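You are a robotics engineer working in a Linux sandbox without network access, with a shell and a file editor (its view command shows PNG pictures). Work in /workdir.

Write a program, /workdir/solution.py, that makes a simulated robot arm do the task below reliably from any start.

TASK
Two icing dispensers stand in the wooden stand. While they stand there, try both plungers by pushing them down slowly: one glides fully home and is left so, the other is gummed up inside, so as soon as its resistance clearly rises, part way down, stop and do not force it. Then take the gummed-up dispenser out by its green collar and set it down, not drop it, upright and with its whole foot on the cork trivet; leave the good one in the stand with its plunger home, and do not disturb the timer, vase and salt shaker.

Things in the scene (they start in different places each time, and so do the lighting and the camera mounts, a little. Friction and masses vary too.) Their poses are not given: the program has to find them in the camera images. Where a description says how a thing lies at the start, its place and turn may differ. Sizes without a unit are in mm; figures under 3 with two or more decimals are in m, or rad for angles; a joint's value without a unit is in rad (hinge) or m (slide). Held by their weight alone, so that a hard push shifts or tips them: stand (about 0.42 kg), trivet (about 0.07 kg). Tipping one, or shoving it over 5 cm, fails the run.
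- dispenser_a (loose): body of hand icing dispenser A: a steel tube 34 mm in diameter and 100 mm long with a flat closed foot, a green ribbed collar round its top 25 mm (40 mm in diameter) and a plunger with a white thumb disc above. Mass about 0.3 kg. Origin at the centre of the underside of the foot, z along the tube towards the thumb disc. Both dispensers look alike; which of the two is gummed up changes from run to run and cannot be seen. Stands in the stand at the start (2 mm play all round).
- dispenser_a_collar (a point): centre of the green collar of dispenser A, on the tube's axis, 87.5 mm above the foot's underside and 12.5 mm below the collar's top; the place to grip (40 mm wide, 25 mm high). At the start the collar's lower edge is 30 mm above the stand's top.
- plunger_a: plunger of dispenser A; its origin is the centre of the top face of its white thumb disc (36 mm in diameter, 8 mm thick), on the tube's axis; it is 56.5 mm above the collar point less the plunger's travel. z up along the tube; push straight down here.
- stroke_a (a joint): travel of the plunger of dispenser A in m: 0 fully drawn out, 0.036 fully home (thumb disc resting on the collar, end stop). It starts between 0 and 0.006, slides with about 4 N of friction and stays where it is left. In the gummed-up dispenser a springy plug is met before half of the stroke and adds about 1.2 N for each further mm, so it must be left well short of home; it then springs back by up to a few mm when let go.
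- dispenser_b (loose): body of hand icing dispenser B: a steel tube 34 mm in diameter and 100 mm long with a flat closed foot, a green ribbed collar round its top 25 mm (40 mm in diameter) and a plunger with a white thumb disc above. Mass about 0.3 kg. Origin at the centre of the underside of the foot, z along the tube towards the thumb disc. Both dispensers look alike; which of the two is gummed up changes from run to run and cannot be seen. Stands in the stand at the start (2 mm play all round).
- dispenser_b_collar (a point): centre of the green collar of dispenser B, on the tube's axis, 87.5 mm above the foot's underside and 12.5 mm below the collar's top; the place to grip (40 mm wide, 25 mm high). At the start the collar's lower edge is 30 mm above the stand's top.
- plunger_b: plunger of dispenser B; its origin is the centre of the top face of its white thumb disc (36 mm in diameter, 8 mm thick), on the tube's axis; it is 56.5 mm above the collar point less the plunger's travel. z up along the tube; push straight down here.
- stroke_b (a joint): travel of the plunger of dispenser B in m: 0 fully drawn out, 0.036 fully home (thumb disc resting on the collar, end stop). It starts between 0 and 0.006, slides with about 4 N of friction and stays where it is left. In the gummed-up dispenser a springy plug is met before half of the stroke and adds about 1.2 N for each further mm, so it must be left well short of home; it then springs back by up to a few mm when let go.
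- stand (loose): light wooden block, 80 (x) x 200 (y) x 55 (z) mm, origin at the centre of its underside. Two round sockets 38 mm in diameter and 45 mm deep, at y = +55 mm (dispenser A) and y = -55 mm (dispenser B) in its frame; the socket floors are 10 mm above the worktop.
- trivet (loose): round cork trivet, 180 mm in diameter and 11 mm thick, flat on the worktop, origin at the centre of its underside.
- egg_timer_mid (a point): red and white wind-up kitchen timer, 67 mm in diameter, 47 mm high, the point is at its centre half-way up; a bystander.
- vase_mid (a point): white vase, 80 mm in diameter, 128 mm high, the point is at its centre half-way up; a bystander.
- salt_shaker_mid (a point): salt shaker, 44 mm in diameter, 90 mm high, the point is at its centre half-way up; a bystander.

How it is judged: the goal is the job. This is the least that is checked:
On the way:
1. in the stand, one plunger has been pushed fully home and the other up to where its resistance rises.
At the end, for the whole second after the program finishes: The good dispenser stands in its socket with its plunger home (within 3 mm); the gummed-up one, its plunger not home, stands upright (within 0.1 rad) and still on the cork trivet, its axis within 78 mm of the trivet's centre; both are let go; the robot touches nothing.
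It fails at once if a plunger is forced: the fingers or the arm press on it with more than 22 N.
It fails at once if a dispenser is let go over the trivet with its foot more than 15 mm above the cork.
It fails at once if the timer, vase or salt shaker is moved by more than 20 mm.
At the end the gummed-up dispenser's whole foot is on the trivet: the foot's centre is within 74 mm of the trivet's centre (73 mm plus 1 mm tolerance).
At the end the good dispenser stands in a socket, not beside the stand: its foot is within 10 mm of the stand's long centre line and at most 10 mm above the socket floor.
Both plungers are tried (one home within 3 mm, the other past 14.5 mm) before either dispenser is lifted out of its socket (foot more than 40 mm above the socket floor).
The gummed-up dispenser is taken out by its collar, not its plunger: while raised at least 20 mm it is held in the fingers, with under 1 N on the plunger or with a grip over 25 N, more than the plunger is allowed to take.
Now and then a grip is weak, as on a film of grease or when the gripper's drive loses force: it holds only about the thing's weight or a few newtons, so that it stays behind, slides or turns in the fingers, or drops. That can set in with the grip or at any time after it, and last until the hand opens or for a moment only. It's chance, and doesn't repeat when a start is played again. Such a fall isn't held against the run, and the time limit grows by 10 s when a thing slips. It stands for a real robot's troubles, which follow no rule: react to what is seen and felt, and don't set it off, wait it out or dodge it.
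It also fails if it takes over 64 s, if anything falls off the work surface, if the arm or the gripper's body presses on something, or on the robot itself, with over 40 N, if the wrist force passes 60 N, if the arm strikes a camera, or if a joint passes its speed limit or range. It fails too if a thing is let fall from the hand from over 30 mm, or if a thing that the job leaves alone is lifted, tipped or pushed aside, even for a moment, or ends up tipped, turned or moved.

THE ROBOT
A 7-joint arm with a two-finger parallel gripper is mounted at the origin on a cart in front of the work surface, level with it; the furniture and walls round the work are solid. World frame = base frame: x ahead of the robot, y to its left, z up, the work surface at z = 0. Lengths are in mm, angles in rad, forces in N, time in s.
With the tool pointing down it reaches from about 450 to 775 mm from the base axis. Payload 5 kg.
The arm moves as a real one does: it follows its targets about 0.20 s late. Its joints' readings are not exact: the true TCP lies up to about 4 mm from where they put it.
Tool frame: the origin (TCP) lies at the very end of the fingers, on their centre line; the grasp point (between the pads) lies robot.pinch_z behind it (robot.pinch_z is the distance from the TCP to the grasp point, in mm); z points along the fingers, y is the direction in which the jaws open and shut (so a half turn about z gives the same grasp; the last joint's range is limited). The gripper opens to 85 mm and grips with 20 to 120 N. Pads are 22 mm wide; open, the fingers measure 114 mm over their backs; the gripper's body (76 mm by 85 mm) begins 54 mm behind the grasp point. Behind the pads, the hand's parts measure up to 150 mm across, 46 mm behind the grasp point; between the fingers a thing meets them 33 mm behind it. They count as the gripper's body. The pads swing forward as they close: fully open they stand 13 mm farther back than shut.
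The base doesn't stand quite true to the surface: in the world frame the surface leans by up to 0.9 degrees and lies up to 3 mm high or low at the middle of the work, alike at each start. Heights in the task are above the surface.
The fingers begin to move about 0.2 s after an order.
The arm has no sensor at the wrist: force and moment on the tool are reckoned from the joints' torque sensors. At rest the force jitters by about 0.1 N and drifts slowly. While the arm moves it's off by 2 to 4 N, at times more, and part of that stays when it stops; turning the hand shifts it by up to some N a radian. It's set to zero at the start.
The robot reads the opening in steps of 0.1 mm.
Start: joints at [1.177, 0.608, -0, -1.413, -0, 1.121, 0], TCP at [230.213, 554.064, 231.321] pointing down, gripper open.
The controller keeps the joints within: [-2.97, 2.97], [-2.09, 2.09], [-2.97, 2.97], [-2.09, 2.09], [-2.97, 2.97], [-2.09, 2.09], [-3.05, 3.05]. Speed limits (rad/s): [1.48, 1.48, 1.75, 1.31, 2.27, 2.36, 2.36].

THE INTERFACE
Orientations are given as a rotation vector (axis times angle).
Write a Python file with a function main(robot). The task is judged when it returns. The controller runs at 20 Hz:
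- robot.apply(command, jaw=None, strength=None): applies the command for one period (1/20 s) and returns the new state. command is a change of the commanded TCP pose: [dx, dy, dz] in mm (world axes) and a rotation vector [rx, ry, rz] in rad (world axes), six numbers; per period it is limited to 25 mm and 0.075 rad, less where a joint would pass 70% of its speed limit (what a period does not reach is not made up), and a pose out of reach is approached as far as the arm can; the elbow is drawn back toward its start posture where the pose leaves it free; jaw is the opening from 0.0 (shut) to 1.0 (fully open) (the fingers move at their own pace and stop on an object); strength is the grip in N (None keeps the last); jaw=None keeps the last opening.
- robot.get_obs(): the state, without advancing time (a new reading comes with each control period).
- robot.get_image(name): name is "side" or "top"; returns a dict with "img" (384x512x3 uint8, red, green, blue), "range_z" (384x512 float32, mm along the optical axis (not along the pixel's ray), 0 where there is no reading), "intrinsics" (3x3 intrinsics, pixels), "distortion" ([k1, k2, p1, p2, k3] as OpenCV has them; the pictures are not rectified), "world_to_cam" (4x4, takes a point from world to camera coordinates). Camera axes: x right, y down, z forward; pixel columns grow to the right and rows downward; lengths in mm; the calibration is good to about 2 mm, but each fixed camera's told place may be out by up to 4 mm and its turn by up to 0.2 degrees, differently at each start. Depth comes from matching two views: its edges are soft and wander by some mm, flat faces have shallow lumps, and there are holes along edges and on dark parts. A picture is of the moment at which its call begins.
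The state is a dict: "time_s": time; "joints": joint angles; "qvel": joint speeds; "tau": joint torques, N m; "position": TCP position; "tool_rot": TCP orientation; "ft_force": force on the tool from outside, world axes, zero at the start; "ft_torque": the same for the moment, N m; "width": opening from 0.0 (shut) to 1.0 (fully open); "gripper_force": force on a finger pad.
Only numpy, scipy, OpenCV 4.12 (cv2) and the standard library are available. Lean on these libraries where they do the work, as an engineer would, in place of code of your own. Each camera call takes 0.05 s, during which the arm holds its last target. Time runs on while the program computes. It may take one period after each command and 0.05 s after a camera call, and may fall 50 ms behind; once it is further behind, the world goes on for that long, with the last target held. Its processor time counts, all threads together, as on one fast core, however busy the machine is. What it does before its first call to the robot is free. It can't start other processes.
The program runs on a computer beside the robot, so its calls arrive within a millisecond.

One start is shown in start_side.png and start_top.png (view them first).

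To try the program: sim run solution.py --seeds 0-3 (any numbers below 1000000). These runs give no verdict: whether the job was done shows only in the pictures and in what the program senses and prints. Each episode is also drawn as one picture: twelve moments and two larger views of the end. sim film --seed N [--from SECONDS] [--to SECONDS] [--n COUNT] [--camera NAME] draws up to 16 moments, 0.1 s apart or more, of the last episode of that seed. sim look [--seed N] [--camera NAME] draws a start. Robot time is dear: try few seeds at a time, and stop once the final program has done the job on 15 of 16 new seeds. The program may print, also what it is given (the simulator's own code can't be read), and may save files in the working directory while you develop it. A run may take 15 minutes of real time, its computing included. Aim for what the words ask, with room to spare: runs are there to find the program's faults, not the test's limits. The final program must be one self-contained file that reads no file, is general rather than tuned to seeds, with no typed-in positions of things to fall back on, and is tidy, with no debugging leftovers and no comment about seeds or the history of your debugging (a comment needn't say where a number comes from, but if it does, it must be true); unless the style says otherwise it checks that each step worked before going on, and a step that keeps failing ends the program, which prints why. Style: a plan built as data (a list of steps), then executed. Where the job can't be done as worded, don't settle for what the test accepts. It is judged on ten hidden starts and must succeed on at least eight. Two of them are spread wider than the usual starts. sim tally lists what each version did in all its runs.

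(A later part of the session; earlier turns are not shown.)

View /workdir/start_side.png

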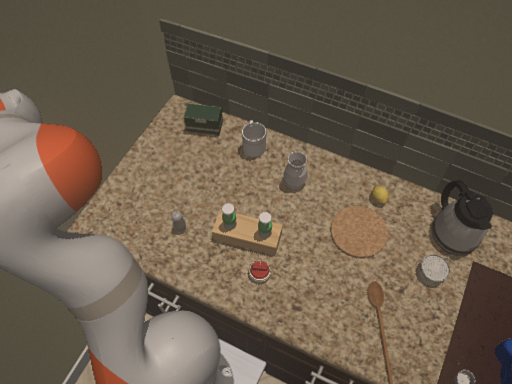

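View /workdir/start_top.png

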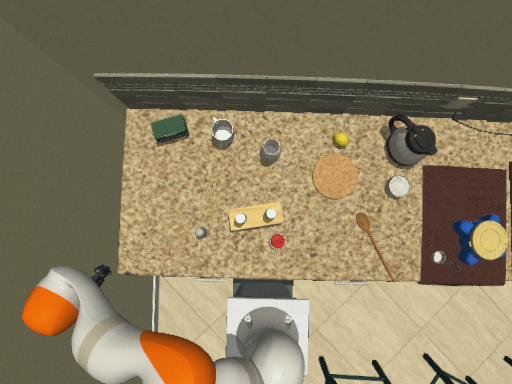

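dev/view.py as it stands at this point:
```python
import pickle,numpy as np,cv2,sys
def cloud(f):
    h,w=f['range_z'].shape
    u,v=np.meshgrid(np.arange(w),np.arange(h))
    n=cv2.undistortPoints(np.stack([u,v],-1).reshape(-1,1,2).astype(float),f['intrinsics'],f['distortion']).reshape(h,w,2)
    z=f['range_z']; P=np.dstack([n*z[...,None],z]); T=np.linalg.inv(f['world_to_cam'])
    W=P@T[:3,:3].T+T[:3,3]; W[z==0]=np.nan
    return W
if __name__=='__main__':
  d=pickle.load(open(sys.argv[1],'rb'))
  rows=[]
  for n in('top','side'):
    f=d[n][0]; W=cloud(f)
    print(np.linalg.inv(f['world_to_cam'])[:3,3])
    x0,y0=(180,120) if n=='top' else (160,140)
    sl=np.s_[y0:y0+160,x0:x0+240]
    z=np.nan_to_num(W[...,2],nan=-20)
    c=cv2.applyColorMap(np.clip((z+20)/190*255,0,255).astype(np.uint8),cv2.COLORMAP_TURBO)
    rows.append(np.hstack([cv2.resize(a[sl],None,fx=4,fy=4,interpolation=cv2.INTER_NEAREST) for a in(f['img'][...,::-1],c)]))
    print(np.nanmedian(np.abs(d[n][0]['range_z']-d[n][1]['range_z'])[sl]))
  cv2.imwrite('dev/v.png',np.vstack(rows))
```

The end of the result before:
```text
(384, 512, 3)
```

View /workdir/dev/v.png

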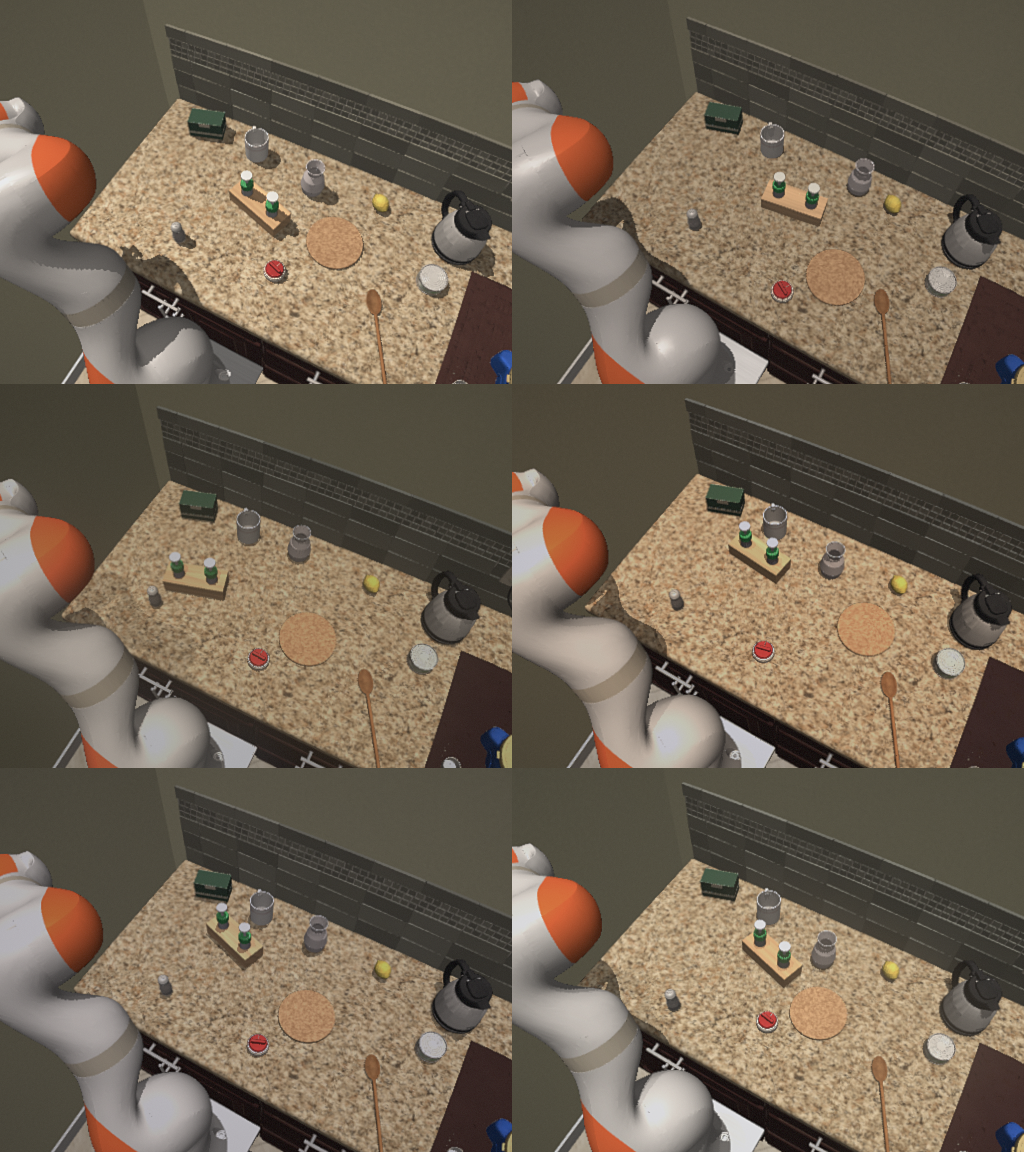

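```bash
cd /workdir; cat > dev/p1.py <<'E'
import pickle,numpy as np,cv2,sys
from view import cloud
np.set_printoptions(precision=2,suppress=True,linewidth=150)
for fn in sys.argv[1:]:
  d=pickle.load(open(fn,'rb'))
  for n in('top','side'):
    fs=d[n]; Z=np.array([f['range_z'] for f in fs]); cnt=(Z>0).sum(0)
    f=dict(fs[0]); f['range_z']=Z.sum(0)/np.maximum(cnt,1); W=cloud(f)
    roi=(W[...,0]>400)&(W[...,0]<850)&(abs(W[...,1])<450)
    P=W[roi&(abs(W[...,2])<20)]
    A=np.c_[P[:,0]-600,P[:,1],np.ones(len(P))]; k=np.ones(len(P),bool)
    for t in(8,5,4,4):
        c=np.linalg.lstsq(A[k],P[k,2],rcond=None)[0]; k=abs(A@c-P[:,2])<t
    H=W[...,2]-(c[0]*(W[...,0]-600)+c[1]*W[...,1]+c[2])
    print(n,'plane',c*[1000,1000,1],'res',np.std((A@c-P[:,2])[k]))
    hsv=cv2.cvtColor(f['img'],cv2.COLOR_RGB2HSV)
    m=(roi&(H>138)&(H<170)).astype(np.uint8)
    N,L,st,ce=cv2.connectedComponentsWithStats(m)
    for i in range(1,N):
        if st[i,4]<20: continue
        q=L==i; print('  blob',st[i,4],W[q].mean(0),np.median(H[q]),np.median(hsv[q],0))
        u,v=ce[i].round().astype(int)
    print(hsv[v-8:v+9,u-8:u+9,1]);print(hsv[v-8:v+9,u-8:u+9,2]); print(np.nan_to_num(H[v-8:v+9,u-8:u+9]).astype(int)) 
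    print('  stand',np.median(H[roi&(abs(H-55)<7)]))
E
cd dev; python3 p1.py cap1.pkl; python3 p1.py cap0.pkl | grep -E 'plane|blob|stand'
```

```text
top plane [-5.77 -0.19 -1.9 ] res 1.8331470471789386
  blob 59 [567.48 257.5  146.35] 149.21387767052119 [ 30.  11. 235.]
  blob 54 [529.99 153.8  143.45] 145.50391647891473 [ 30.  11. 235.]
[[115 115 117 115 117 117 118 119 115 115 113 115 115 113 120 112 107]
 [116 117 116 115 117 118 117 117 118 119 117 117 116 116 114 111 117]
 [119 117 119 117 119 117 114 115 115 123 116 122 119 115 115 115 113]
 [118 119 119 117 117 103  80  67  48  73 110 119 116 116 118 118 116]
 [118 117 116 118  96  44  11  11  11  14  25  55 114 121 119 123 121]
 [118 115 114 104  45  12  11  12  11  11  13  26  73 105 113 107 110]
 [118 117 114  65  10  10  12  11  11  10  11  12  36 100 117 103 106]
 [116 117 104  22  10  10  11  10  10  11  11  11  19 111 107 110 111]
 [116 116 103  10  11  11  11  11  11  11  10  12  11  96  91 110 107]
 [118 117 107  14  10  11  10  10  11  11  12  11  12 106  91 123 108]
 [118 118 113  42  10  11   9  11  11  11  10  11  25 132  94 114 116]
 [119 117 117  88  14  10  11   9  10  10  11  15  69 119 100 113 112]
 [119 119 118 114  55  16  12  11  11  12  15  51 147  95 117 120 109]
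 [119 119 116 118 102  79  42  26  19  42  75 120 111 107 106 119 116]
 [119 120 116 116 121 108  98 106 116 106 110 106 119 119 121 118 115]
 [117 120 121 118 117 120 119 117 116 119 118 120 117 119 118 121 117]
 [120 119 119 118 120 119 120 121 120 119 117 117 123 123 120 117 119]]
[[224 222 222 223 222 220 218 218 221 222 228 228 229 227 199 148 140]
 [224 225 222 223 222 221 220 220 218 217 221 224 227 228 228 227 224]
 [221 222 223 221 221 223 221 215 213 213 220 216 219 224 226 226 228]
 [222 220 220 221 220 221 224 207 185 192 208 201 206 220 218 219 224]
 [221 221 222 220 220 225 233 235 233 226 171 106 114 205 201 204 201]
 [224 224 222 223 227 236 235 235 234 234 232 188 101 102 108 107 121]
 [224 222 223 226 237 236 236 234 234 234 234 231 165  82 105 106 108]
 [224 223 225 232 236 236 235 236 235 234 233 233 218  78 100 104 106]
 [222 225 225 237 236 236 235 236 237 236 234 233 230  85  84 104 105]
 [221 221 222 235 237 237 236 236 236 235 234 233 225  84  76 104 106]
 [221 219 219 219 237 237 236 235 235 235 235 232 186  79  73 105 108]
 [220 221 218 182 232 237 236 236 235 235 235 223 107  73  92 106 109]
 [218 219 219 217 173 229 235 234 235 227 223 136  80  75 107 104 110]
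 [215 215 217 214 192 155 215 220 224 163 116  83  76 107 113 148 154]
 [212 213 215 215 213 180 156 154 161 139 128 130 142 144 152 219 220]
 [211 212 213 212 213 213 213 203 180 202 203 218 216 217 216 217 218]
 [213 213 210 211 208 212 212 213 213 212 215 214 214 217 217 215 216]]
[[ 57  55  56  58  54  53  52  53  54  57  52  54  54  46  40  27  19]
 [ 52  54  54  54  54  50  52  53  54  55  54  57  53  55  51  46  42]
 [ 52  53  57  54  51  56  56  63  61  65  60  53  52  55  57  53  55]
 [ 53  54  55  54  58  72  80  82  92  87  78  67  57  48  55  53  54]
 [ 55  53  55  62  81  95 122 130 131 125 112  89  65  54  54  53  57]
 [ 53  53  59  77 115 131 143 142 144 144 138 122  96  70  56  52  53]
 [ 57  58  63  95 132 145 145 146 147 147 144 138 124  90  62  54  53]
 [ 54  59  70   0 140 146 146 144 144 145 147 145 134 103  64  54  56]
 [ 54  57  76 136 146 147 147 146 146 146 144 145 133 106  71  55  52]
 [ 56  59  77 130 146 145 149 145 148 146 144 144 138 111  83  60  54]
 [ 55  56  72 126 134 145 147 147 146 146 147 145 130 108  75  60  52]
 [ 57  57  61  83 128 141 143 146 145 147 145 138 121 100  65  56  53]
 [ 55  58  55  66   0 113 129 138 143 142 135 125 107  87  67  54  51]
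 [ 55  52  54  57  65  85   0 111 112 112 107  92  78  65  59  54  53]
 [ 56  56  56  55  55  60  63  69  72  71   0  61  56  54  52  53  52]
 [ 53  57  54  52  58  56  58  53  55  60  60  52  52  53  54  56  55]
 [ 48  52  53  56  56  53  56  54  53  53  53  55  54  53  54  54  53]]
  stand 54.64227008921573
side plane [-7.27  2.3  -3.03] res 1.777009849157753
  blob 57 [562.24 259.7  146.41] 149.79894031293563 [ 19.  21. 213.]
  blob 61 [521.39 156.93 144.03] 146.68393332699424 [ 20.  21. 213.]
[[106 107 103  93  84  83  90  80  75  75  81  83  77  74  76  80  81]
 [104 105 105 106  98  87  87  70  67  69  83  88  81  74  77  78  80]
 [103 104 105 109 103  62  38  25  26  26  26  38  63  79  82  80  82]
 [105 106 109 105  71  28  22  19  19  18  20  22  26  58  81  77  79]
 [105 108 107  71  30  18  19  20  20  20  20  19  20  27  69  75  79]
 [105 109 100  31  17  19  20  20  23  22  20  20  20  20  48  76  80]
 [107 108  88  19  17  20  22  22  22  20  22  19  20  19  42  80  83]
 [107 108  81  19  18  21  20  22  22  22  20  22  20  20  35  80  80]
 [106 109  85  18  18  21  21  21  20  21  21  22  22  19  45  84  81]
 [107 108  99  20  19  21  20  21  21  21  22  22  22  18  51  84  87]
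 [105 109 108  54  18  21  21  22  22  22  20  20  21  22  73  94  95]
 [105 107 109  91  40  19  22  22  22  21  21  22  29  93 109  88  96]
 [104 106 109  87 109  92  23  17  19  19  20  40  93 135 170  86 102]
 [105 107 109  98 127 139  98  52  16  18  19  80 138 135 162  98  97]
 [106 106 100 105 128 132 136 111  39  15  25 107 127 135 143 100  90]
 [106 106 106 101 134 110 126 147 107  63  87 126 127 120 137  97  89]
 [106 106 109  90 146 121 126 132 125 126 126 129 138 126 138 125  83]]
[[193 196 194 168 149 151 148 159 166 167 161 147 143 138 135 143 151]
 [196 194 196 190 166 149 144 160 161 159 144 134 139 141 146 153 153]
 [200 196 196 195 191 177 181 200 198 199 194 175 150 138 153 162 162]
 [201 197 195 194 202 207 209 216 214 213 215 210 196 162 161 168 167]
 [202 199 197 202 210 214 214 214 213 213 214 215 215 199 166 169 168]
 [204 198 199 211 214 214 213 212 213 213 212 213 216 217 169 154 159]
 [203 200 202 215 213 213 213 212 212 213 211 213 215 217 157 143 148]
 [200 200 202 215 216 214 213 213 213 213 213 213 216 217 144 149 153]
 [199 197 187 212 217 215 214 214 214 214 214 217 220 198 136 154 152]
 [196 198 191 187 215 219 218 217 216 216 218 220 219 154 121 158 149]
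 [199 199 196 157 172 209 220 219 220 220 219 191 155  93  87 157 145]
 [201 200 201 152 126 147 173 177 193 183 157 130  87  63  61 102 156]
 [201 202 202 141 155 128 101 107 131 122 100  77  66  64  57  74 197]
 [201 203 201 128 163 138  73  69  94  97  93  67  63  64  60  68 163]
 [205 203 184 124 159 141  71  60  78  86  81  67  66  64  64  64 130]
 [202 207 198 111 146 144  71  59  67  73  70  65  66  68  65  63 123]
 [198 206 209  88 129 141  79  60  63  65  65  67  63  67  63  57 102]]
[[ 47  36   0  10   7   2   4   2   3   3   0   0   1  -1  -1  -4   0]
 [ 54  45  40  30  33  16  20  23  22  22  22  17   6   0  -4  -1  -2]
 [ 56  54  55  52  55  51   0   0   0   0   0   0  30   8   0  -1  -2]
 [ 56  60  68  67   0   0 124 121 125 127 118   0   0  25   3   0  -2]
 [ 55  59  69   0 128 136 140 145 147 142 141 129   0   0  16   0  -1]
 [ 56  64  89 122 140 147 149 148 147 147 146 142 126   0  24   7   1]
 [ 54  61  93 127 145 146 146 146 149 149 146 146 134   0   0  13   2]
 [ 53  60  86 123 144 149 146 147 148 145 147 147 141   0   0  17   2]
 [ 55  59  81 121 143 148 149 149 148 148 148 145 137   0   0  12  -2]
 [ 56  55  73 113 140 146 145 146 147 151 146 147 136   0   0  11   3]
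 [ 54  55  65  95 128 146 147 147 145 148 146 146 131 106  72  37   6]
 [ 54  56  61  79 112 138 142 145 147 146 142 135 127 112  94  68  24]
 [ 58  53  61  76 100 122 136 141 140 137 134 125 115 112 109  90  56]
 [ 54  56  63  84 103 113 122 126 128 129 122 117 112 111 113  97  73]
 [ 54  56  62  83 101 110 112 113 116 115 113 112 111 111 112 102  81]
 [ 55  55  65  87 104 107 109 111 110 109 112 112 110 111 108 105  92]
 [ 58  54  64  88 103 109 111 111 114 110 112 111 111 108 107 104  93]]
  stand 55.49331880395456
top plane [-6.16  1.55  1.09] res 1.834709660966459
  blob 58 [652.87 145.81 148.67] 148.5258317231329 [ 30.   32.  224.5]
  blob 50 [626.53 252.84 148.51] 147.77468945281436 [ 30.  32. 223.]
  stand 55.156028111806364
side plane [-5.58 -1.03 -3.51] res 1.796409621584621
  blob 67 [633.85 247.62 144.54] 149.91365801198 [ 22.  40. 210.]
  blob 61 [659.33 138.51 144.55] 149.57169403989357 [ 22.  41. 211.]
  stand 54.55304473831041
```

```bash
cd /workdir; cat > dev/ex1.py <<'E'
import numpy as np, cv2, pickle
from scipy.spatial.transform import Rotation as R
def cloud(f):
    h,w=f['range_z'].shape
    u,v=np.meshgrid(np.arange(w),np.arange(h))
    n=cv2.undistortPoints(np.stack([u,v],-1).reshape(-1,1,2).astype(float),f['intrinsics'],f['distortion']).reshape(h,w,2)
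    z=f['range_z']; P=np.dstack([n*z[...,None],z]); T=np.linalg.inv(f['world_to_cam'])
    W=P@T[:3,:3].T+T[:3,3]; W[z==0]=np.nan
    return W
def discs(fs):
    Z=np.array([f['range_z'] for f in fs]); cnt=(Z>0).sum(0)
    f=dict(fs[0]); f['range_z']=Z.sum(0)/np.maximum(cnt,1); W=cloud(f)
    roi=(W[...,0]>400)&(W[...,0]<850)&(abs(W[...,1])<400)
    m=(roi&(W[...,2]>136)&(W[...,2]<170)&(f['img'].min(2)>140)).astype(np.uint8)
    N,L,st,ce=cv2.connectedComponentsWithStats(m)
    out=[W[L==i].mean(0) for i in range(1,N) if 35<st[i,4]<110]
    return np.array(sorted(out,key=lambda p:-p[1]))
def main(robot):
    log=[];pics={}
    S={'o':robot.get_obs(),'tag':''}
    S['p']=S['o']['position'].copy(); S['r']=R.from_rotvec(S['o']['tool_rot'])
    def step(d=np.zeros(6),**k):
        o=robot.apply(d,**k); S['o']=o; S['p']=S['p']+d[:3]; S['r']=R.from_rotvec(d[3:])*S['r']
        log.append(dict(o,cmd=S['p'].copy(),tag=S['tag'],**k)); return o
    def wait(t,**k):
        for _ in range(int(t*20)): step(**k)
    def move(p,T,r=None,**k):
        d=np.r_[np.array(p)-S['p'],np.zeros(3) if r is None else (r*S['r'].inv()).as_rotvec()]
        s=np.linspace(0,1,int(T*20)+1); s=s*s*(3-2*s)
        for ds in np.diff(s): step(d*ds,**k)
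    def snap(n): pics[n]={c:robot.get_image(c) for c in('top','side')}; pics[n]['obs']=robot.get_obs()
    fs={n:[robot.get_image(n) for _ in range(3)] for n in('top','side')}; pics['start']=fs
    a,b=discs(fs['top']),discs(fs['side']); print(a,b); D=(a+b)/2
    ax=D[0]-D[1]; yaw=np.arctan2(ax[1],ax[0])-np.pi/2
    rot=R.from_euler('z',yaw)*R.from_euler('x',np.pi)
    S['tag']='go'; move([*D[0,:2],200],2.5,rot,jaw=0.0,strength=40); wait(.5); snap('hover')
    res=[]
    try:
      for i in (0,1):
        S['tag']=f'app{i}'; move([*D[i,:2],180],1); move([*D[i,:2],D[i,2]+17],.6); wait(.5); snap(f'h{i}')
        S['tag']=f'push{i}'; F=[]
        for k in range(300):
            v=8 if S['p'][2]>D[i,2]-22 else 3
            o=step(np.array([0,0,-v/20,0,0,0])); F.append(o['ft_force'][2])
            if k>20 and F[-1]-np.mean(F[12:20])>10: break
        res.append(S['p'][2]-D[i,2]); print(res)
        S['tag']=f'hold{i}'; step(np.array([0,0,.5,0,0,0]));wait(.5)
        S['tag']=f'up{i}'; move([*D[i,:2],180],1); wait(.3);snap(f'u{i}')
      i=int(np.argmax(res))
      S['tag']='pre'; move([*D[i,:2],180],1,jaw=70/85); wait(.5); move([*D[i,:2],90],1.5); wait(.6); snap('pre')
      S['tag']='close'
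      for w in np.arange(62,37.9,-.5): step(jaw=w/85,strength=50)
      wait(1); snap('grip')
      S['tag']='c0'; wait(.6,jaw=36.5/85); wait(.6,jaw=0.);  wait(.6,jaw=38/85)
      S['tag']='lift'; move(S['p']+[0,0,10],.6); wait(.6); snap('l1'); move(S['p']+[0,0,50],1.2); wait(.6); snap('l2')
      S['tag']='side'; move(S['p']+[-60,0,0],1); wait(.6); move(S['p']+[60,0,0],1); wait(.6)
    finally:
      pickle.dump((log,pics),open('/workdir/dev/ex1.pkl','wb'))
E
sim run dev/ex1.py --seeds 0; ls pics
```

```text
seed 0: ran (38.85 s)
  peaks (forces smoothed over 0.04 s; joint_speed as a share of its limit): {'wrist_N': 12.78, 'joint_speed': 0.28}
  printed:
    [[567.78009778 257.51890575 146.26610457]
     [529.98650343 153.7978     143.44646305]] [[562.23713408 259.6967361  146.40627404]
     [521.94670933 157.02006661 144.32700341]]
    [np.float64(-14.600000000000506)]
    [np.float64(-14.600000000000506), np.float64(-26.85000000000079)]
seed 0 drawn, picture: /workdir/pics/film_3_0.png
1 run
film_3_0.png
look_1.png
look_2.png
look_3.png
look_4.png
look_5.png
look_6.png
```

View /workdir/pics/film_3_0.png

```bash
cd /workdir/dev; cat > plot.py <<'E'
import pickle,numpy as np,cv2,sys
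def plot(log,out,t0=0,t1=99):
    log=[l for l in log if t0<=l['time_s']<=t1]
    t=np.array([l['time_s'] for l in log]); g=lambda k:np.array([l[k] for l in log])
    P=g('position');C=g('cmd');F=g('ft_force')
    panels=[('z',[P[:,2],C[:,2]]),('cmd-pos',list((C-P).clip(-6,6).T)),('F',list(F.T)),('M',list(g('ft_torque').T)),('w,gf',[g('width')*85,g('gripper_force')])]
    W,H=1800,230; im=np.full((H*len(panels),W,3),255,np.uint8)
    X=60+(t-t[0])/(t[-1]-t[0])*(W-70)
    for i,(n,ys) in enumerate(panels):
        lo,hi=np.min(ys),np.max(ys)+1e-6; Y=lambda y:i*H+H-15-(y-lo)/(hi-lo)*(H-30)
        for y in np.linspace(lo,hi,6):
            cv2.line(im,(60,int(Y(y))),(W,int(Y(y))),(225,)*3); cv2.putText(im,f'{y:.2f}',(0,int(Y(y))),0,.4,(0,0,0))
        for y,c in zip(ys,[(0,0,255),(0,160,0),(255,0,0)]): cv2.polylines(im,[np.c_[X,Y(y)].astype(np.int32)],False,c)
        cv2.putText(im,n,(70,i*H+30),0,.6,(0,0,0))
    n=0
    for k in range(1,len(log)):
        if log[k]['tag']!=log[k-1]['tag']:
            n+=1
            cv2.line(im,(int(X[k]),0),(int(X[k]),len(im)),(190,)*3); cv2.putText(im,f"{log[k]['tag']} {t[k]:.1f}",(int(X[k]),12+12*(n%3)),0,.4,(0,0,0))
    cv2.imwrite(out,im)
if __name__=='__main__':
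    plot(pickle.load(open(sys.argv[1],'rb'))[0],'/workdir/dev/v.png',*map(float,sys.argv[2:]))
E
python3 plot.py ex1.pkl
```

View /workdir/dev/v.png

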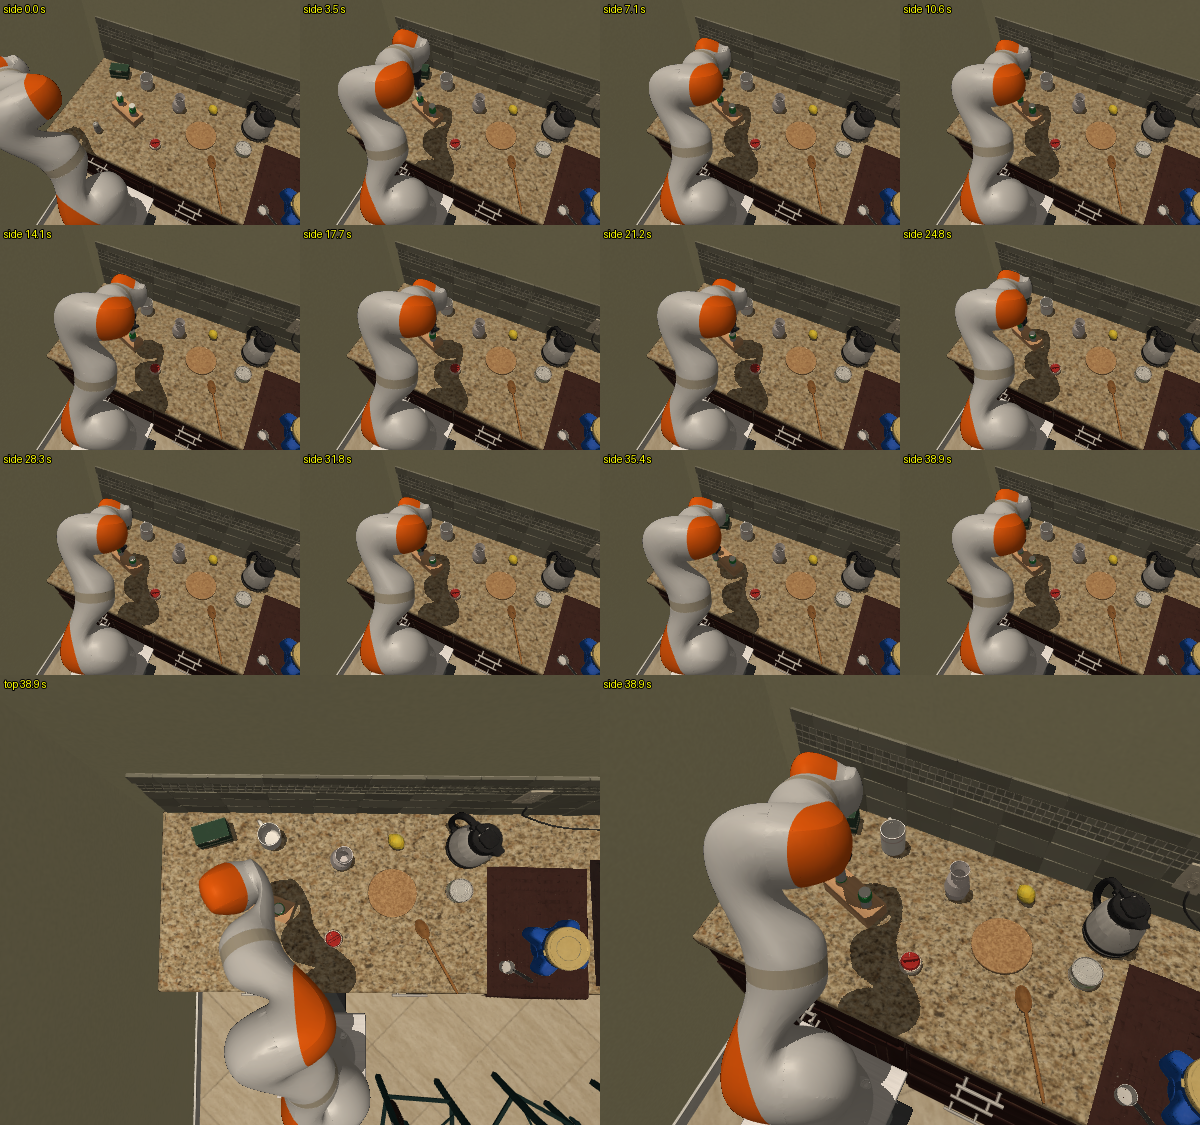

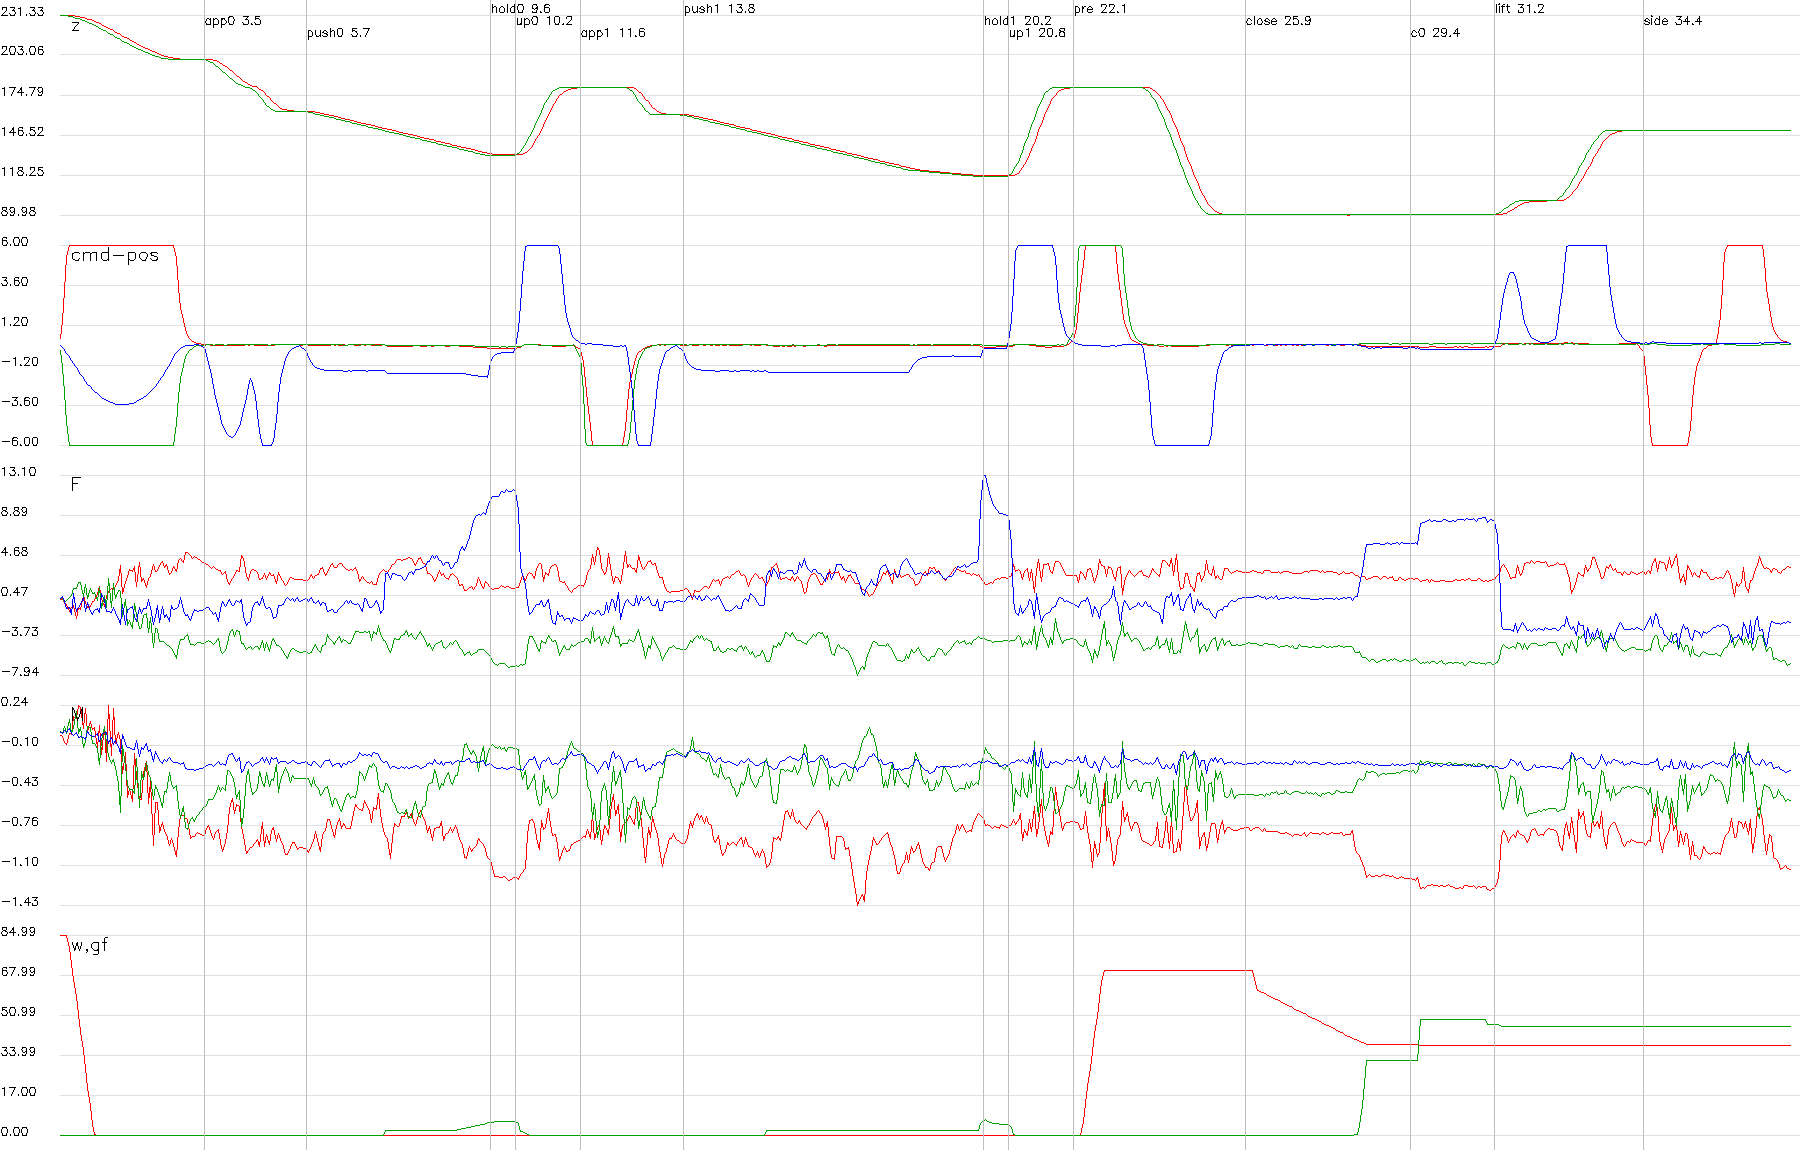

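```bash
cd /workdir/dev; cat > tab.py <<'E'
import pickle,numpy as np,sys
np.set_printoptions(precision=2,suppress=True,linewidth=150)
log=pickle.load(open(sys.argv[1],'rb'))[0]
for a in sys.argv[2:]:
  t0,t1,*st=map(float,a.split(':'))
  for l in [l for l in log if t0<=l['time_s']<=t1][::int(st[0]) if st else 1]:
    print(f"{l['time_s']:.2f} {l['tag']} c{l['cmd'][2]:.2f} z{l['position'][2]:.2f} w{l['width']*85:.1f} j{(l.get('jaw') or 0)*85:.1f} g{l['gripper_force']:.2f}",l['ft_force'],l['ft_torque'])
  print()
E
python3 tab.py ex1.pkl 7.2:7.6 7.6:10.6:2 15.4:15.8 16:20:8 19.9:21 28:28.8 29.4:29.8 30.9:31.6
```

```text
7.20 push0 c150.54 z152.09 w0.0 j0.0 g0.00 [ 2.51 -2.78 -0.53] [-0.5  -0.42 -0.17]
7.25 push0 c150.14 z151.68 w0.0 j0.0 g0.00 [ 2.89 -3.59 -1.46] [-0.67 -0.48 -0.22]
7.30 push0 c149.74 z151.29 w0.0 j0.0 g0.00 [ 3.19 -4.28 -1.09] [-0.81 -0.49 -0.24]
7.35 push0 c149.34 z150.95 w0.0 j0.0 g1.80 [ 2.92 -4.44  2.72] [-0.86 -0.42 -0.24]
7.40 push0 c148.94 z150.62 w0.0 j0.0 g1.81 [ 2.86 -4.91  2.84] [-0.87 -0.42 -0.24]
7.45 push0 c148.54 z150.24 w0.0 j0.0 g1.81 [ 3.29 -5.6   2.06] [-1.04 -0.47 -0.29]
7.50 push0 c148.14 z149.83 w0.0 j0.0 g1.81 [ 3.72 -4.9   2.79] [-0.87 -0.57 -0.28]
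7.55 push0 c147.74 z149.44 w0.0 j0.0 g1.81 [ 3.75 -4.14  2.75] [-0.75 -0.58 -0.27]
7.60 push0 c147.34 z149.03 w0.0 j0.0 g1.81 [ 4.21 -4.22  2.48] [-0.78 -0.66 -0.29]

7.60 push0 c147.34 z149.03 w0.0 j0.0 g1.81 [ 4.21 -4.22  2.48] [-0.78 -0.66 -0.29]
7.70 push0 c146.54 z148.24 w0.0 j0.0 g1.81 [ 4.15 -3.78  2.38] [-0.69 -0.66 -0.28]
7.80 push0 c145.74 z147.45 w0.0 j0.0 g1.81 [ 4.32 -3.28  2.22] [-0.66 -0.63 -0.27]
7.90 push0 c144.94 z146.62 w0.0 j0.0 g1.81 [ 4.3  -3.61  2.97] [-0.67 -0.7  -0.28]
8.00 push0 c144.14 z145.83 w0.0 j0.0 g1.81 [ 3.63 -4.2   3.16] [-0.77 -0.57 -0.27]
8.10 push0 c143.34 z145.04 w0.0 j0.0 g1.81 [ 4.39 -3.36  3.25] [-0.64 -0.7  -0.29]
8.20 push0 c142.54 z144.24 w0.0 j0.0 g1.81 [ 3.72 -4.31  3.49] [-0.74 -0.6  -0.28]
8.30 push0 c141.74 z143.43 w0.0 j0.0 g1.81 [ 2.76 -4.6   4.05] [-0.77 -0.42 -0.24]
8.40 push0 c140.94 z142.62 w0.0 j0.0 g1.81 [ 1.93 -4.88  4.28] [-0.79 -0.3  -0.22]
8.50 push0 c140.14 z141.82 w0.0 j0.0 g1.81 [ 3.01 -4.57  4.11] [-0.78 -0.47 -0.26]
8.60 push0 c139.34 z141.02 w0.0 j0.0 g1.81 [ 2.77 -5.1   3.59] [-0.89 -0.43 -0.27]
8.70 push0 c138.54 z140.24 w0.0 j0.0 g1.81 [ 2.11 -4.81  3.85] [-0.83 -0.33 -0.24]
8.80 push0 c137.74 z139.44 w0.0 j0.0 g1.81 [ 2.79 -4.74  3.42] [-0.82 -0.43 -0.26]
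8.90 push0 c136.94 z138.64 w0.0 j0.0 g2.19 [ 2.17 -4.56  3.97] [-0.8  -0.35 -0.23]
9.00 push0 c136.14 z137.86 w0.0 j0.0 g2.64 [ 1.59 -5.42  5.62] [-0.92 -0.22 -0.24]
9.10 push0 c135.34 z137.11 w0.0 j0.0 g3.09 [ 0.91 -5.7   5.69] [-1.04 -0.08 -0.21]
9.20 push0 c134.54 z136.34 w0.0 j0.0 g3.54 [ 1.38 -5.85  7.4 ] [-0.98 -0.18 -0.25]
9.30 push0 c133.74 z135.59 w0.0 j0.0 g3.99 [ 1.46 -5.61  8.87] [-0.93 -0.2  -0.24]
9.40 push0 c132.94 z134.81 w0.0 j0.0 g4.44 [ 1.79 -5.23  8.8 ] [-0.9  -0.2  -0.23]
9.50 push0 c132.14 z134.04 w0.0 j0.0 g4.89 [ 1.94 -5.42  8.91] [-0.97 -0.26 -0.27]
9.60 hold0 c132.24 z133.27 w0.0 j0.0 g5.33 [ 1.3  -5.99 10.48] [-1.06 -0.11 -0.25]
9.70 hold0 c132.24 z132.85 w0.0 j0.0 g5.55 [ 1.18 -6.77 10.83] [-1.19 -0.11 -0.28]
9.80 hold0 c132.24 z132.72 w0.0 j0.0 g5.60 [ 1.29 -6.72 10.92] [-1.2  -0.11 -0.29]
9.90 hold0 c132.24 z132.67 w0.0 j0.0 g5.62 [ 1.23 -6.76 11.26] [-1.19 -0.11 -0.3 ]
10.00 hold0 c132.24 z132.68 w0.0 j0.0 g5.63 [ 1.32 -7.12 11.41] [-1.23 -0.12 -0.29]
10.10 hold0 c132.24 z132.66 w0.0 j0.0 g5.63 [ 1.14 -7.05 11.57] [-1.2  -0.12 -0.28]
10.20 up0 c133.57 z132.67 w0.0 j0.0 g4.74 [ 1.31 -7.07  9.49] [-1.21 -0.13 -0.3 ]
10.30 up0 c137.20 z133.07 w0.0 j0.0 g1.35 [ 2.49 -6.89  2.6 ] [-1.16 -0.38 -0.31]
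10.40 up0 c142.55 z135.01 w0.0 j0.0 g0.07 [ 2.64 -4.91 -0.46] [-0.85 -0.47 -0.24]
10.50 up0 c149.05 z138.65 w0.0 j0.0 g0.00 [ 2.58 -3.9  -1.25] [-0.72 -0.39 -0.21]
10.60 up0 c156.12 z143.81 w0.0 j0.0 g0.00 [ 3.28 -4.88 -0.51] [-0.87 -0.51 -0.25]

15.40 push1 c147.29 z148.85 w0.0 j0.0 g0.00 [ 2.16 -5.85 -0.66] [-1.04 -0.37 -0.26]
15.45 push1 c146.89 z148.45 w0.0 j0.0 g0.00 [ 2.36 -5.38 -0.64] [-0.96 -0.35 -0.24]
15.50 push1 c146.49 z148.04 w0.0 j0.0 g0.00 [ 1.76 -5.88 -0.5 ] [-1.   -0.25 -0.23]
15.55 push1 c146.09 z147.71 w0.0 j0.0 g1.80 [ 1.5  -6.47  2.52] [-1.12 -0.21 -0.24]
15.60 push1 c145.69 z147.33 w0.0 j0.0 g1.81 [ 2.12 -6.48  3.01] [-1.09 -0.32 -0.28]
15.65 push1 c145.29 z146.95 w0.0 j0.0 g1.81 [ 3.34 -5.87  2.45] [-1.03 -0.48 -0.29]
15.70 push1 c144.89 z146.56 w0.0 j0.0 g1.81 [ 3.49 -4.87  3.26] [-0.86 -0.58 -0.3 ]
15.75 push1 c144.49 z146.16 w0.0 j0.0 g1.81 [ 3.83 -5.06  2.85] [-0.89 -0.59 -0.29]
15.80 push1 c144.09 z145.75 w0.0 j0.0 g1.81 [ 3.15 -4.52  2.25] [-0.85 -0.47 -0.27]

16.00 push1 c142.49 z144.16 w0.0 j0.0 g1.81 [ 2.26 -3.56  3.07] [-0.64 -0.3  -0.2 ]
16.40 push1 c139.29 z140.95 w0.0 j0.0 g1.81 [ 0.82 -4.68  3.44] [-0.8  -0.12 -0.21]
16.80 push1 c136.09 z137.76 w0.0 j0.0 g1.81 [ 2.25 -4.07  1.86] [-0.8  -0.28 -0.23]
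17.20 push1 c132.89 z134.55 w0.0 j0.0 g1.81 [ 2.42 -5.01  3.21] [-0.88 -0.34 -0.25]
17.60 push1 c129.69 z131.35 w0.0 j0.0 g1.81 [ 1.1  -7.09  0.67] [-1.34 -0.07 -0.27]
18.00 push1 c126.49 z128.13 w0.0 j0.0 g1.81 [ 1.95 -4.84  3.27] [-0.9  -0.26 -0.21]
18.40 push1 c123.29 z124.94 w0.0 j0.0 g1.81 [ 2.61 -6.46  2.85] [-1.17 -0.35 -0.29]
18.80 push1 c121.09 z121.99 w0.0 j0.0 g1.79 [ 1.67 -5.1   2.7 ] [-0.91 -0.23 -0.23]
19.20 push1 c119.89 z120.56 w0.0 j0.0 g1.78 [ 2.84 -5.47  2.85] [-0.96 -0.39 -0.27]
19.60 push1 c118.69 z119.36 w0.0 j0.0 g1.78 [ 3.34 -4.52  2.91] [-0.82 -0.48 -0.27]
20.00 push1 c117.49 z118.16 w0.0 j0.0 g1.78 [ 2.74 -4.28  3.91] [-0.75 -0.43 -0.25]

19.90 push1 c117.79 z118.46 w0.0 j0.0 g1.78 [ 2.74 -4.54  3.53] [-0.81 -0.46 -0.27]
19.95 push1 c117.64 z118.30 w0.0 j0.0 g1.78 [ 2.51 -4.72  3.77] [-0.81 -0.4  -0.27]
20.00 push1 c117.49 z118.16 w0.0 j0.0 g1.78 [ 2.74 -4.28  3.91] [-0.75 -0.43 -0.25]
20.05 push1 c117.34 z118.01 w0.0 j0.0 g1.78 [ 2.57 -4.12  3.85] [-0.7  -0.41 -0.25]
20.10 push1 c117.19 z117.85 w0.0 j0.0 g1.97 [ 2.67 -3.93  4.25] [-0.67 -0.43 -0.24]
20.15 push1 c117.04 z117.78 w0.0 j0.0 g4.71 [ 2.29 -4.07  9.86] [-0.68 -0.27 -0.24]
20.20 hold1 c117.54 z117.73 w0.0 j0.0 g6.36 [ 1.85 -4.15 13.05] [-0.71 -0.19 -0.24]
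20.25 hold1 c117.54 z117.73 w0.0 j0.0 g6.54 [ 1.54 -4.22 13.1 ] [-0.76 -0.12 -0.24]
20.30 hold1 c117.54 z117.75 w0.0 j0.0 g5.87 [ 1.6  -4.33 12.01] [-0.76 -0.16 -0.23]
20.35 hold1 c117.54 z117.75 w0.0 j0.0 g5.40 [ 1.78 -4.35 10.88] [-0.77 -0.18 -0.25]
20.40 hold1 c117.54 z117.75 w0.0 j0.0 g5.08 [ 1.69 -4.47 10.22] [-0.79 -0.21 -0.25]
20.45 hold1 c117.54 z117.76 w0.0 j0.0 g4.86 [ 1.98 -4.41  9.8 ] [-0.78 -0.22 -0.25]
20.50 hold1 c117.54 z117.76 w0.0 j0.0 g4.70 [ 2.24 -4.42  9.36] [-0.78 -0.25 -0.25]
20.55 hold1 c117.54 z117.75 w0.0 j0.0 g4.59 [ 2.09 -4.47  9.1 ] [-0.8  -0.27 -0.27]
20.60 hold1 c117.54 z117.76 w0.0 j0.0 g4.53 [ 2.29 -4.44  9.1 ] [-0.76 -0.27 -0.28]
20.65 hold1 c117.54 z117.76 w0.0 j0.0 g4.48 [ 2.27 -4.28  8.98] [-0.78 -0.3  -0.26]
20.70 hold1 c117.54 z117.75 w0.0 j0.0 g4.46 [ 2.25 -4.28  8.86] [-0.78 -0.28 -0.26]
20.75 up1 c117.99 z117.77 w0.0 j0.0 g4.39 [ 2.36 -4.39  8.88] [-0.78 -0.28 -0.27]
20.80 up1 c119.29 z117.80 w0.0 j0.0 g3.00 [ 2.58 -4.32  5.91] [-0.76 -0.34 -0.24]
20.85 up1 c121.33 z117.95 w0.0 j0.0 g0.00 [ 3.66 -4.34 -0.19] [-0.72 -0.65 -0.25]
20.90 up1 c124.03 z118.45 w0.0 j0.0 g0.00 [ 2.93 -4.24 -1.42] [-0.76 -0.46 -0.23]
20.95 up1 c127.30 z119.49 w0.0 j0.0 g0.00 [ 3.14 -3.77 -1.71] [-0.72 -0.51 -0.21]
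21.00 up1 c131.03 z121.11 w0.0 j0.0 g0.00 [ 2.9  -3.98 -0.61] [-0.67 -0.52 -0.23]

28.00 close c90.00 z89.99 w42.5 j40.5 g0.00 [ 2.77 -4.9   0.12] [-0.84 -0.48 -0.24]
28.05 close c90.00 z89.98 w42.1 j40.0 g0.00 [ 2.7  -4.95  0.18] [-0.84 -0.49 -0.25]
28.10 close c90.00 z89.99 w41.5 j39.5 g0.00 [ 2.87 -4.92  0.19] [-0.84 -0.49 -0.25]
28.15 close c90.00 z90.01 w41.0 j39.0 g0.00 [ 2.89 -5.   -0.12] [-0.81 -0.49 -0.23]
28.20 close c90.00 z90.00 w40.5 j38.5 g0.30 [ 2.57 -5.54  0.31] [-0.97 -0.44 -0.25]
28.25 close c90.00 z90.01 w40.0 j38.0 g0.36 [ 2.54 -5.63  0.35] [-1.   -0.4  -0.24]
28.30 close c90.00 z90.01 w39.6 j0.0 g4.20 [ 2.31 -5.52  1.61] [-1.02 -0.38 -0.24]
28.35 close c90.00 z90.09 w39.3 j0.0 g12.67 [ 2.42 -6.15  3.  ] [-1.09 -0.4  -0.25]
28.40 close c90.00 z90.11 w39.0 j0.0 g21.90 [ 2.41 -6.13  4.53] [-1.12 -0.38 -0.26]
28.45 close c90.00 z90.17 w38.7 j0.0 g31.53 [ 2.13 -6.22  5.78] [-1.2  -0.32 -0.25]
28.50 close c90.00 z90.18 w38.7 j0.0 g31.59 [ 2.19 -6.53  5.83] [-1.17 -0.32 -0.26]
28.55 close c90.00 z90.17 w38.7 j0.0 g31.60 [ 2.34 -6.32  5.78] [-1.19 -0.32 -0.25]
28.60 close c90.00 z90.19 w38.7 j0.0 g31.60 [ 2.4  -6.28  5.91] [-1.19 -0.32 -0.27]
28.65 close c90.00 z90.18 w38.7 j0.0 g31.60 [ 2.43 -6.59  5.87] [-1.18 -0.34 -0.26]
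28.70 close c90.00 z90.18 w38.7 j0.0 g31.60 [ 2.28 -6.47  5.88] [-1.19 -0.36 -0.26]
28.75 close c90.00 z90.19 w38.7 j0.0 g31.60 [ 2.15 -6.41  5.76] [-1.19 -0.34 -0.27]
28.80 close c90.00 z90.17 w38.7 j0.0 g31.60 [ 2.4  -6.36  5.83] [-1.18 -0.33 -0.26]

29.40 c0 c90.00 z90.17 w38.7 j36.5 g31.60 [ 2.3  -6.5   5.91] [-1.21 -0.31 -0.25]
29.45 c0 c90.00 z90.18 w38.7 j36.5 g31.60 [ 2.07 -6.31  5.85] [-1.21 -0.31 -0.25]
29.50 c0 c90.00 z90.18 w38.7 j36.5 g31.60 [ 2.25 -6.22  5.99] [-1.22 -0.34 -0.26]
29.55 c0 c90.00 z90.18 w38.7 j36.5 g31.60 [ 2.18 -6.43  5.82] [-1.2  -0.32 -0.25]
29.60 c0 c90.00 z90.27 w38.1 j36.5 g49.19 [ 1.94 -6.76  7.99] [-1.29 -0.22 -0.26]
29.65 c0 c90.00 z90.26 w38.1 j36.5 g49.19 [ 1.98 -6.67  8.13] [-1.28 -0.25 -0.26]
29.70 c0 c90.00 z90.26 w38.1 j36.5 g49.19 [ 2.   -6.71  8.15] [-1.29 -0.25 -0.26]
29.75 c0 c90.00 z90.26 w38.1 j36.5 g49.19 [ 2.11 -6.55  8.27] [-1.26 -0.23 -0.25]
29.80 c0 c90.00 z90.26 w38.1 j36.5 g49.19 [ 1.77 -6.73  8.41] [-1.27 -0.24 -0.25]

30.90 c0 c90.00 z90.26 w38.1 j38.0 g49.19 [ 2.06 -6.69  8.52] [-1.28 -0.26 -0.28]
30.95 c0 c90.00 z90.25 w38.1 j38.0 g49.19 [ 1.94 -6.71  8.64] [-1.27 -0.26 -0.26]
31.00 c0 c90.00 z90.25 w38.1 j38.0 g49.19 [ 1.95 -6.86  8.61] [-1.28 -0.27 -0.28]
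31.05 c0 c90.00 z90.25 w38.2 j38.0 g46.94 [ 1.94 -6.58  8.13] [-1.3  -0.29 -0.27]
31.10 c0 c90.00 z90.25 w38.2 j38.0 g46.89 [ 1.98 -6.67  8.41] [-1.31 -0.27 -0.27]
31.15 c0 c90.00 z90.24 w38.2 j38.0 g46.89 [ 2.08 -6.83  8.32] [-1.29 -0.28 -0.28]
31.20 lift c90.20 z90.25 w38.2 j0.0 g46.89 [ 2.15 -6.7   8.17] [-1.29 -0.28 -0.28]
31.25 lift c90.74 z90.26 w38.2 j0.0 g46.88 [ 2.49 -6.59  6.78] [-1.24 -0.34 -0.27]
31.30 lift c91.56 z90.32 w38.2 j0.0 g46.60 [ 2.78 -6.05  3.22] [-1.12 -0.44 -0.29]
31.35 lift c92.59 z90.43 w38.1 j0.0 g45.96 [ 3.51 -5.02 -2.85] [-0.86 -0.6  -0.3 ]
31.40 lift c93.76 z90.73 w38.1 j0.0 g45.96 [ 3.68 -4.75 -3.15] [-0.81 -0.63 -0.29]
31.45 lift c95.00 z91.32 w38.1 j0.0 g45.97 [ 3.3  -5.   -3.15] [-0.85 -0.54 -0.27]
31.50 lift c96.24 z92.11 w38.1 j0.0 g45.97 [ 2.88 -5.15 -3.19] [-0.91 -0.47 -0.25]
31.55 lift c97.41 z93.06 w38.1 j0.0 g45.97 [ 2.24 -5.   -3.11] [-0.87 -0.35 -0.22]
31.60 lift c98.44 z94.09 w38.1 j0.0 g45.97 [ 2.35 -4.94 -3.34] [-0.84 -0.37 -0.23]
```

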